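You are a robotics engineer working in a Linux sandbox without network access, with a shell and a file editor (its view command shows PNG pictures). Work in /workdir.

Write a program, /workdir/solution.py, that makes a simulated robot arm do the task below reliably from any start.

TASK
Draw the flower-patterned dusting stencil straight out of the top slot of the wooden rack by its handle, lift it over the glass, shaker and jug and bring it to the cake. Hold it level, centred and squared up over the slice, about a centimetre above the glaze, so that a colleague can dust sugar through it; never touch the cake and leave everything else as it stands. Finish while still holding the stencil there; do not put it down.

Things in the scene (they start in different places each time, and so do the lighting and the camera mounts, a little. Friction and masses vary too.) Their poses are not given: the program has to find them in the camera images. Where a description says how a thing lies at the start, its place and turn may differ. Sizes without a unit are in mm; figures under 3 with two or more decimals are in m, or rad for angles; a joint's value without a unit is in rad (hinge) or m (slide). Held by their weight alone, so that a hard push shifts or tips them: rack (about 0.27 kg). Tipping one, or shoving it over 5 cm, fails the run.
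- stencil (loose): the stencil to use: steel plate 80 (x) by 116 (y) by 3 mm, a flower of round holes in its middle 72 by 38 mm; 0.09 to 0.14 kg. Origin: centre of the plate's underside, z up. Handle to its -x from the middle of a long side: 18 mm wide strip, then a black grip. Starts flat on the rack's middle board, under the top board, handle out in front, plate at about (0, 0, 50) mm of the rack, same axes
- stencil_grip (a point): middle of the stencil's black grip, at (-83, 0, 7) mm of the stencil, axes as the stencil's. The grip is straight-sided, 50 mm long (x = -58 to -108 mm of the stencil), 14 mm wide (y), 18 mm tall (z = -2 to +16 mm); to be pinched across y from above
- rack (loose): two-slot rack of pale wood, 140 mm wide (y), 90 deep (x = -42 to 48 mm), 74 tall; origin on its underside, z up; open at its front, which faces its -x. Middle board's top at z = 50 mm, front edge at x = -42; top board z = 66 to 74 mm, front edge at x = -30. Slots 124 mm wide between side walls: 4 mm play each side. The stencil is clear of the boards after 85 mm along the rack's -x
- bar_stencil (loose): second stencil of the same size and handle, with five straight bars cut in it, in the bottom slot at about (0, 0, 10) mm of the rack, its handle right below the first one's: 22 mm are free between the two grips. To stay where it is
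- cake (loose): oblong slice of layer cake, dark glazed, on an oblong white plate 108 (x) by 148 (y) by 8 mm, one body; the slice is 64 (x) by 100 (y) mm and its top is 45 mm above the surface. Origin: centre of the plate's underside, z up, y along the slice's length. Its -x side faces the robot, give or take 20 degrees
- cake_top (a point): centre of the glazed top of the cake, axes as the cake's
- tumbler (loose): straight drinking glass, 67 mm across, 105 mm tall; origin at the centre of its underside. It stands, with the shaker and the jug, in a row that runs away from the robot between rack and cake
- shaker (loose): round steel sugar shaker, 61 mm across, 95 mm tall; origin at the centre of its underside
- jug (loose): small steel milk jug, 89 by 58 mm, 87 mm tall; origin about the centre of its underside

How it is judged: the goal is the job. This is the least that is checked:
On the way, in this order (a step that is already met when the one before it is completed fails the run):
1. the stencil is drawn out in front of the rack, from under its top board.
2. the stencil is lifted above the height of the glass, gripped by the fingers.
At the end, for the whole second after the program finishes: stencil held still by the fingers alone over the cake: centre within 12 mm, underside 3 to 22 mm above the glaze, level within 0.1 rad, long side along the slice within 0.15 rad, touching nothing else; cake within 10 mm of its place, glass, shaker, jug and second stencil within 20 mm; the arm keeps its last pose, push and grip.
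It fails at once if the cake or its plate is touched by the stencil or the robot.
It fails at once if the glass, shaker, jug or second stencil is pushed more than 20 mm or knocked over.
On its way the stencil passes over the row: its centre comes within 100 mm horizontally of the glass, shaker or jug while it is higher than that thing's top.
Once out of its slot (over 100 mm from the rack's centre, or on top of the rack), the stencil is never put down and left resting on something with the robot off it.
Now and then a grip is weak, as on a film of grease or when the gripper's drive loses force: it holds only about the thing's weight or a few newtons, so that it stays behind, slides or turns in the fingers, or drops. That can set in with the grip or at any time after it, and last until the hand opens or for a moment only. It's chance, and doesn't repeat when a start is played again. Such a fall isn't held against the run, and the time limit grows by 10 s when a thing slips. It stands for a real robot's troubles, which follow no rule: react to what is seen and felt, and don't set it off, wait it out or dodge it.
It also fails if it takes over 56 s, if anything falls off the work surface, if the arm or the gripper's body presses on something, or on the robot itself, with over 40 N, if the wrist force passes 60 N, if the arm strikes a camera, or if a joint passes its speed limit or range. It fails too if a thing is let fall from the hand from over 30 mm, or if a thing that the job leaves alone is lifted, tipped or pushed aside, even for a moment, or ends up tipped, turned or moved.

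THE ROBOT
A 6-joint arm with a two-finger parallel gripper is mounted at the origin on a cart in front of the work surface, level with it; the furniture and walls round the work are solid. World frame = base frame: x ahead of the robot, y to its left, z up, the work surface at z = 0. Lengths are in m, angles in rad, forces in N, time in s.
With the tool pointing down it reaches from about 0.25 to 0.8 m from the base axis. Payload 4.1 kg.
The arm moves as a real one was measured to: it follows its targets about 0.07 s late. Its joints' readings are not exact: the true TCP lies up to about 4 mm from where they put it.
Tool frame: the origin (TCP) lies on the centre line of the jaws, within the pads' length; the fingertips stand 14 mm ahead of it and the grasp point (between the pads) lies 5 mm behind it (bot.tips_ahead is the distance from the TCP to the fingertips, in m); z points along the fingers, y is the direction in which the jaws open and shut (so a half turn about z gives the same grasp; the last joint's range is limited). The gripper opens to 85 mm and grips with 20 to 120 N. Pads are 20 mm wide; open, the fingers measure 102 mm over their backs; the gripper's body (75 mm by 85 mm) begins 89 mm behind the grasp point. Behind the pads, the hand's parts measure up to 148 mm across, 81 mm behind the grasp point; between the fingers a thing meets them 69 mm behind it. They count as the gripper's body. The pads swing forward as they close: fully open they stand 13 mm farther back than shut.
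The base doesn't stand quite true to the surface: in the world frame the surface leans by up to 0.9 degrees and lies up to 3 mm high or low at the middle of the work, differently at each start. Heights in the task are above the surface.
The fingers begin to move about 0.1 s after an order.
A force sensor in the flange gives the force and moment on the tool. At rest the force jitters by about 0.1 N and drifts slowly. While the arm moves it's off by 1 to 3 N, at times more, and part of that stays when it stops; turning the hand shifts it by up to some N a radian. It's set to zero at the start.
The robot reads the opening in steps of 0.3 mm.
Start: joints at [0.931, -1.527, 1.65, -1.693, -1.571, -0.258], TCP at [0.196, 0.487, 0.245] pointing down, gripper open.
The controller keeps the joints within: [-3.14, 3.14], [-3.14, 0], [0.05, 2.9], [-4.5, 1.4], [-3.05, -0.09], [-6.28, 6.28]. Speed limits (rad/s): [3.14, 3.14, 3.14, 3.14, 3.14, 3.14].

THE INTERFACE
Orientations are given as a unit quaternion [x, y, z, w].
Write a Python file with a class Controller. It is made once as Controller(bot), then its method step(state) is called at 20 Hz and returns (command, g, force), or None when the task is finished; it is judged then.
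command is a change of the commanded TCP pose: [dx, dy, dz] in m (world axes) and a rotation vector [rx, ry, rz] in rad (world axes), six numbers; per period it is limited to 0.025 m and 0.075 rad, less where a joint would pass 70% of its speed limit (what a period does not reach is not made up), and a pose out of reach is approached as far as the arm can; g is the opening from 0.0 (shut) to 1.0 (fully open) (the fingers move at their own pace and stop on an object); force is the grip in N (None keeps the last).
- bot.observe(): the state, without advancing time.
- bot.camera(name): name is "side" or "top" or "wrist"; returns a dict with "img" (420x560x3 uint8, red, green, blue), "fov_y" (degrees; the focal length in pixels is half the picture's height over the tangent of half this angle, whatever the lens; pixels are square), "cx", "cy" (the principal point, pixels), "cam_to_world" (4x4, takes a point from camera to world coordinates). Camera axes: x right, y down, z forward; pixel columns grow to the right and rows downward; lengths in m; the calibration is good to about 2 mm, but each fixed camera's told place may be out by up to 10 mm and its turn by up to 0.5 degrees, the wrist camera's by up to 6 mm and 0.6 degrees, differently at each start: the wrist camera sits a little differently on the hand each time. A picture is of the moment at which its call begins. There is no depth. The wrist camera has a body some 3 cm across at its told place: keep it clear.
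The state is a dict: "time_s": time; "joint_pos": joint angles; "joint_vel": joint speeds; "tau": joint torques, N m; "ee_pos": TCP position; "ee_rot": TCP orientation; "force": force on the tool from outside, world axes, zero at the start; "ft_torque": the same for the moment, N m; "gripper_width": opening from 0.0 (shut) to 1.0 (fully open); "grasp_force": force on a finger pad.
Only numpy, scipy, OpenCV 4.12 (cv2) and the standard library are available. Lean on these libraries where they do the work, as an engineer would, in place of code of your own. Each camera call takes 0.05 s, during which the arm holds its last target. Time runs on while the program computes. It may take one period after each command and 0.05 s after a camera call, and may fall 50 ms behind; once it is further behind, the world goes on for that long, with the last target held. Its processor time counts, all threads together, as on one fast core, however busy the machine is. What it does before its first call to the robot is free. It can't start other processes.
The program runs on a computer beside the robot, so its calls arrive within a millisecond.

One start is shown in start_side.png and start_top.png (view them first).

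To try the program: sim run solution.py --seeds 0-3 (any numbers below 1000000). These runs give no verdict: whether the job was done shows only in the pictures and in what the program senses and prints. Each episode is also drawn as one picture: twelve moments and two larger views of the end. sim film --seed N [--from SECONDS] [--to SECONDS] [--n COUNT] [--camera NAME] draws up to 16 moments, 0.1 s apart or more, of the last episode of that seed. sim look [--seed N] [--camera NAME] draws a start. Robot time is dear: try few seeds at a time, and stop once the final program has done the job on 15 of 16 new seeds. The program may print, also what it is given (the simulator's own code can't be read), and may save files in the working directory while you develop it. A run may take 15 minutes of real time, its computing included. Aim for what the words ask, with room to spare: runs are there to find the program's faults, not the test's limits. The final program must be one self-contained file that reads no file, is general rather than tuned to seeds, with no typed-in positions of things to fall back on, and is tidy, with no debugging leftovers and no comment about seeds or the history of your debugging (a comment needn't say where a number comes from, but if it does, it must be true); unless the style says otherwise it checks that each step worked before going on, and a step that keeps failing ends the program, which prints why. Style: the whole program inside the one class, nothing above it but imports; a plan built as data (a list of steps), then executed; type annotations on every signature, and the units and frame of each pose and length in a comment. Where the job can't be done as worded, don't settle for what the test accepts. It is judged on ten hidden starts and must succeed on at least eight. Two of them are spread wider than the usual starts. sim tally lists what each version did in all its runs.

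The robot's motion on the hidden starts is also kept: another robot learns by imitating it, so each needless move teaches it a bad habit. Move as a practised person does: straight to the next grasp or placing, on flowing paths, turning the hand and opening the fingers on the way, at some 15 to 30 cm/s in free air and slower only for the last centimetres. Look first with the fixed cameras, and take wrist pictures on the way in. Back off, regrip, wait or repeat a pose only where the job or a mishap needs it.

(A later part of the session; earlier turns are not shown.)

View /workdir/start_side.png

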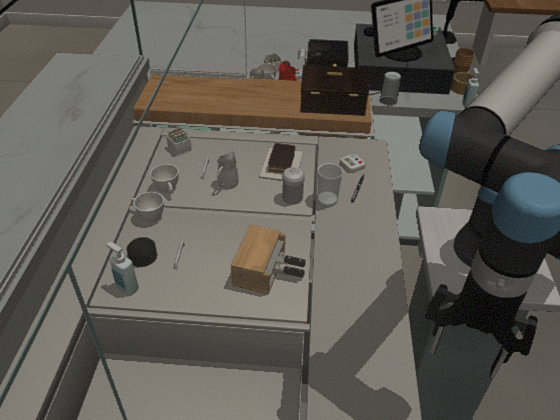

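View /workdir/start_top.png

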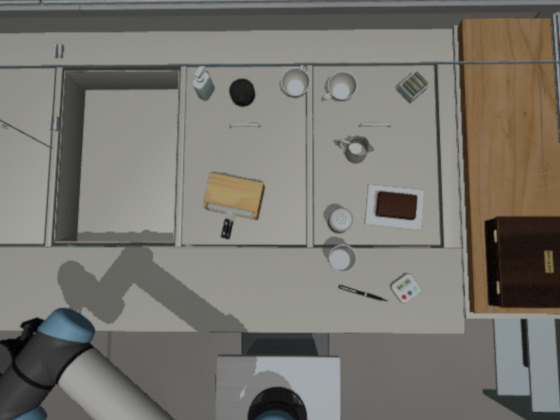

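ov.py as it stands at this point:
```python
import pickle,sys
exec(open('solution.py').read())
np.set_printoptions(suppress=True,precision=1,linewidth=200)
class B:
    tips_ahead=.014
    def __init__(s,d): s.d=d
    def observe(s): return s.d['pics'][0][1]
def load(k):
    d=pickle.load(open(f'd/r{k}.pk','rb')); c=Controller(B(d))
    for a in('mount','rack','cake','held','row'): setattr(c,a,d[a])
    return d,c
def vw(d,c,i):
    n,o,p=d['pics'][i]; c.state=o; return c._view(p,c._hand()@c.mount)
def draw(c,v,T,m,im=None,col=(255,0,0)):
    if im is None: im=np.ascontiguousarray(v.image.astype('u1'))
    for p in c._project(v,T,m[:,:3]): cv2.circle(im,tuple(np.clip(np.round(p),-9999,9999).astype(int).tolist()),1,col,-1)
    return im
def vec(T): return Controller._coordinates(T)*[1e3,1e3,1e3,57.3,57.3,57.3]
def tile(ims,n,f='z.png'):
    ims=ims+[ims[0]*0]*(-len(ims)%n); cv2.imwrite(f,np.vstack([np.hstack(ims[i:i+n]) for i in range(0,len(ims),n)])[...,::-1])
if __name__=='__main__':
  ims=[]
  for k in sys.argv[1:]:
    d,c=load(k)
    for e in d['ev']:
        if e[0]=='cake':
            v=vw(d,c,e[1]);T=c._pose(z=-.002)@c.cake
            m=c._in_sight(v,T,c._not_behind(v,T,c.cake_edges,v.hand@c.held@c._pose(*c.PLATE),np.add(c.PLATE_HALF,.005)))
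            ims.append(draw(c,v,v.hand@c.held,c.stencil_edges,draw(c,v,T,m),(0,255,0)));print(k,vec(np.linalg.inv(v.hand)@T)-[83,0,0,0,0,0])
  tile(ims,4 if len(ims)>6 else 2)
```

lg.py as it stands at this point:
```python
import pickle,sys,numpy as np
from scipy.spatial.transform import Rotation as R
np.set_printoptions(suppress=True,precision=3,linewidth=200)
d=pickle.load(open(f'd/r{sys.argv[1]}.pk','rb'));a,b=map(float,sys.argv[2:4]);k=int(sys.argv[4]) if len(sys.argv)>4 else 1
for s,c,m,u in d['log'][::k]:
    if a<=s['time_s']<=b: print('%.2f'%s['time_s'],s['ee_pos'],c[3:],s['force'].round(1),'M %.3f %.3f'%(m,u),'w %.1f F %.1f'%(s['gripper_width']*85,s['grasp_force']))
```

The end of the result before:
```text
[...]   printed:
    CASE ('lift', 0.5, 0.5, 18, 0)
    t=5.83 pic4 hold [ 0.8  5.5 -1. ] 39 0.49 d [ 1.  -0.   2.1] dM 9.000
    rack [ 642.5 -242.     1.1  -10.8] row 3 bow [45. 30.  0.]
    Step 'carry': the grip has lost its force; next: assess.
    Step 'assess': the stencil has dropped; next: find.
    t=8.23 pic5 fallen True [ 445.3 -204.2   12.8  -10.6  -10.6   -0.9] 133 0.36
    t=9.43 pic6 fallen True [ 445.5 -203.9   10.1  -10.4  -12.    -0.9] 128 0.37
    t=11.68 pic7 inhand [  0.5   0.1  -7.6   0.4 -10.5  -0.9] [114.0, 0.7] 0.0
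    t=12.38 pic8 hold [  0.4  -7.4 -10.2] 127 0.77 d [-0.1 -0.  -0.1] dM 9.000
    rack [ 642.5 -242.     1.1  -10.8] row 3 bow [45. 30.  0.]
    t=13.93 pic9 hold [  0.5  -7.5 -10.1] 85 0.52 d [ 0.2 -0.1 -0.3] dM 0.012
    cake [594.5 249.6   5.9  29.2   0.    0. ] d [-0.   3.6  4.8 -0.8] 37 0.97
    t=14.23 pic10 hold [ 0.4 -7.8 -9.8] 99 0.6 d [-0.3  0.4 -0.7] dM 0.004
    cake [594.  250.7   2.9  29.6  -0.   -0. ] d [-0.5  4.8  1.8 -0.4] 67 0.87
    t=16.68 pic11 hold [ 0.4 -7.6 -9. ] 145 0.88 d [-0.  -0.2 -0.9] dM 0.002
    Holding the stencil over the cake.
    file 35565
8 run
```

```bash
cd /workdir; python3 - <<'E'
from ov import *
ims=[]
for k,ii in((38183,(7,8,10)),(34881,(6,8)),(37988,(6,7,8)),(34397,(5,7)),(36450,(5,7)),(35100,(6,)),(35565,(4,6,8))):
    d,c=load(k); ims+=[d['pics'][i][2]['img'] for i in ii]
tile(ims,4)
E
python3 lg.py 36450 8.7 10.8; sim film --seed 6 --from 8.6 --to 11 --n 8 --camera side
```

View /workdir/z.png

```text
8.74 [ 0.49  -0.02   0.258] [-0.  -0.6 -0. ] [ 3.6 -5.4  3. ] M 0.000 0.000 w 9.7 F 82.3
9.10 [ 0.49  -0.02   0.258] [ 0.  -0.6  0. ] [ 4.1 -5.7  3.1] M 0.000 0.000 w 9.7 F 82.3
9.15 [ 0.49  -0.02   0.258] [ 0.  -0.6  0. ] [ 3.6 -5.6  3.6] M 0.000 0.000 w 9.7 F 82.3
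9.20 [ 0.49  -0.02   0.257] [ 0.  -0.6  0. ] [ 3.7 -6.3  4.4] M -0.131 0.000 w 9.7 F 82.3
9.25 [ 0.491 -0.02   0.254] [ 0.  -0.6  0. ] [ 3.3 -6.6  4.3] M -0.138 0.000 w 9.7 F 82.3
9.30 [ 0.493 -0.02   0.249] [ 0.  -0.6  0. ] [ 4.6 -5.9  4.7] M -0.130 0.000 w 9.7 F 82.3
9.35 [ 0.494 -0.02   0.242] [ 0.  -0.6  0. ] [ 4.6 -5.4  3.1] M -0.112 0.000 w 9.7 F 82.3
9.40 [ 0.497 -0.02   0.234] [ 0.  -0.6  0. ] [ 5.  -5.8  2.8] M -0.084 0.000 w 9.7 F 82.3
9.45 [ 0.499 -0.02   0.225] [ 0.  -0.6  0. ] [ 3.6 -5.3  2.9] M -0.067 0.000 w 9.7 F 82.3
9.50 [ 0.501 -0.02   0.216] [ 0.  -0.6  0. ] [ 3.5 -5.9  2.3] M -0.071 0.000 w 9.7 F 82.3
9.55 [ 0.503 -0.02   0.208] [ 0.  -0.6  0. ] [ 3.8 -5.3  3.1] M -0.085 0.000 w 9.7 F 82.3
9.60 [ 0.506 -0.02   0.199] [ 0.  -0.6  0. ] [ 3.6 -5.7  3.5] M -0.095 0.000 w 9.7 F 82.3
9.65 [ 0.508 -0.02   0.19 ] [ 0.  -0.6  0. ] [ 4.5 -5.3  2.5] M -0.098 0.000 w 9.7 F 82.3
9.70 [ 0.51  -0.02   0.182] [ 0.  -0.6  0. ] [ 4.1 -5.8  2.2] M -0.095 0.000 w 9.7 F 82.3
9.75 [ 0.512 -0.02   0.174] [ 0.  -0.6  0. ] [ 3.8 -6.6  2.5] M -0.091 0.000 w 9.7 F 82.3
9.80 [ 0.514 -0.02   0.167] [ 0.  -0.6  0. ] [ 4.4 -5.8  3.3] M -0.080 0.000 w 9.7 F 82.3
9.85 [ 0.515 -0.02   0.161] [ 0.  -0.6  0. ] [ 3.4 -5.5  2. ] M -0.071 0.000 w 9.7 F 82.3
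9.90 [ 0.516 -0.02   0.157] [ 0.  -0.6  0. ] [ 3.9 -4.7  2.5] M -0.067 0.000 w 9.7 F 82.3
9.95 [ 0.517 -0.02   0.154] [ 0.  -0.6  0. ] [ 3.6 -6.1  1.7] M -0.076 0.000 w 9.7 F 82.3
10.00 [ 0.518 -0.02   0.152] [ 0.    -0.597  0.   ] [ 3.9 -5.5  2.1] M -0.087 0.000 w 9.7 F 82.3
10.05 [ 0.518 -0.02   0.151] [ 0.    -0.591  0.   ] [ 4.2 -5.4  3.1] M -0.099 0.000 w 9.7 F 82.3
10.10 [ 0.517 -0.02   0.15 ] [ 0.    -0.579  0.   ] [ 4.1 -5.3  3.6] M -0.096 0.000 w 9.7 F 82.3
10.15 [ 0.516 -0.02   0.15 ] [ 0.    -0.563  0.   ] [ 4.9 -5.9  3.8] M -0.098 0.000 w 9.7 F 82.3
10.20 [ 0.513 -0.02   0.148] [ 0.    -0.543  0.   ] [ 4.8 -6.3  3. ] M -0.087 0.000 w 9.7 F 82.3
10.25 [ 0.508 -0.02   0.147] [ 0.    -0.521  0.   ] [ 4.7 -5.9  3.3] M -0.076 0.000 w 9.7 F 82.3
10.30 [ 0.503 -0.02   0.144] [ 0.    -0.498  0.   ] [ 4.7 -6.4  2.6] M -0.059 0.000 w 9.7 F 82.3
10.35 [ 0.498 -0.02   0.142] [ 0.    -0.476  0.   ] [ 3.6 -5.1  1.7] M -0.049 0.000 w 9.7 F 82.3
10.40 [ 0.492 -0.02   0.139] [ 0.    -0.453  0.   ] [ 3.  -5.6  1.7] M -0.054 0.000 w 9.7 F 82.3
10.45 [ 0.487 -0.02   0.135] [ 0.   -0.43  0.  ] [ 4.2 -5.1  1.8] M -0.069 0.000 w 9.7 F 82.3
10.50 [ 0.483 -0.02   0.133] [ 0.   -0.41  0.  ] [ 4.  -2.8 29.5] M -1.574 0.000 w 9.7 F 85.0
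10.55 [ 0.479 -0.02   0.132] [ 0.    -0.398  0.   ] [ 1.7  0.2 46.6] M -3.432 0.000 w 9.7 F 87.2
10.60 [ 0.476 -0.021  0.13 ] [ 0.    -0.396  0.   ] [-3.9 -0.4 58.2] M -5.278 0.000 w 9.7 F 89.6
10.65 [ 0.472 -0.021  0.127] [ 0.    -0.396  0.   ] [ 3.3 -7.1  0.8] M -3.716 0.000 w 15.5 F 0.0
10.70 [ 0.469 -0.02   0.123] [ 0.    -0.396  0.   ] [ 4.2 -6.6  1.8] M -1.885 0.000 w 23.1 F 0.0
10.75 [ 0.468 -0.02   0.122] [ 0.    -0.396  0.   ] [ 3.7 -6.2  2.7] M -0.177 0.000 w 30.4 F 0.0
10.80 [ 0.468 -0.02   0.122] [ 0.    -0.396  0.   ] [ 3.8 -5.8  2.8] M -0.318 0.000 w 38.0 F 0.0
picture: /workdir/pics/part_2_6.png
```

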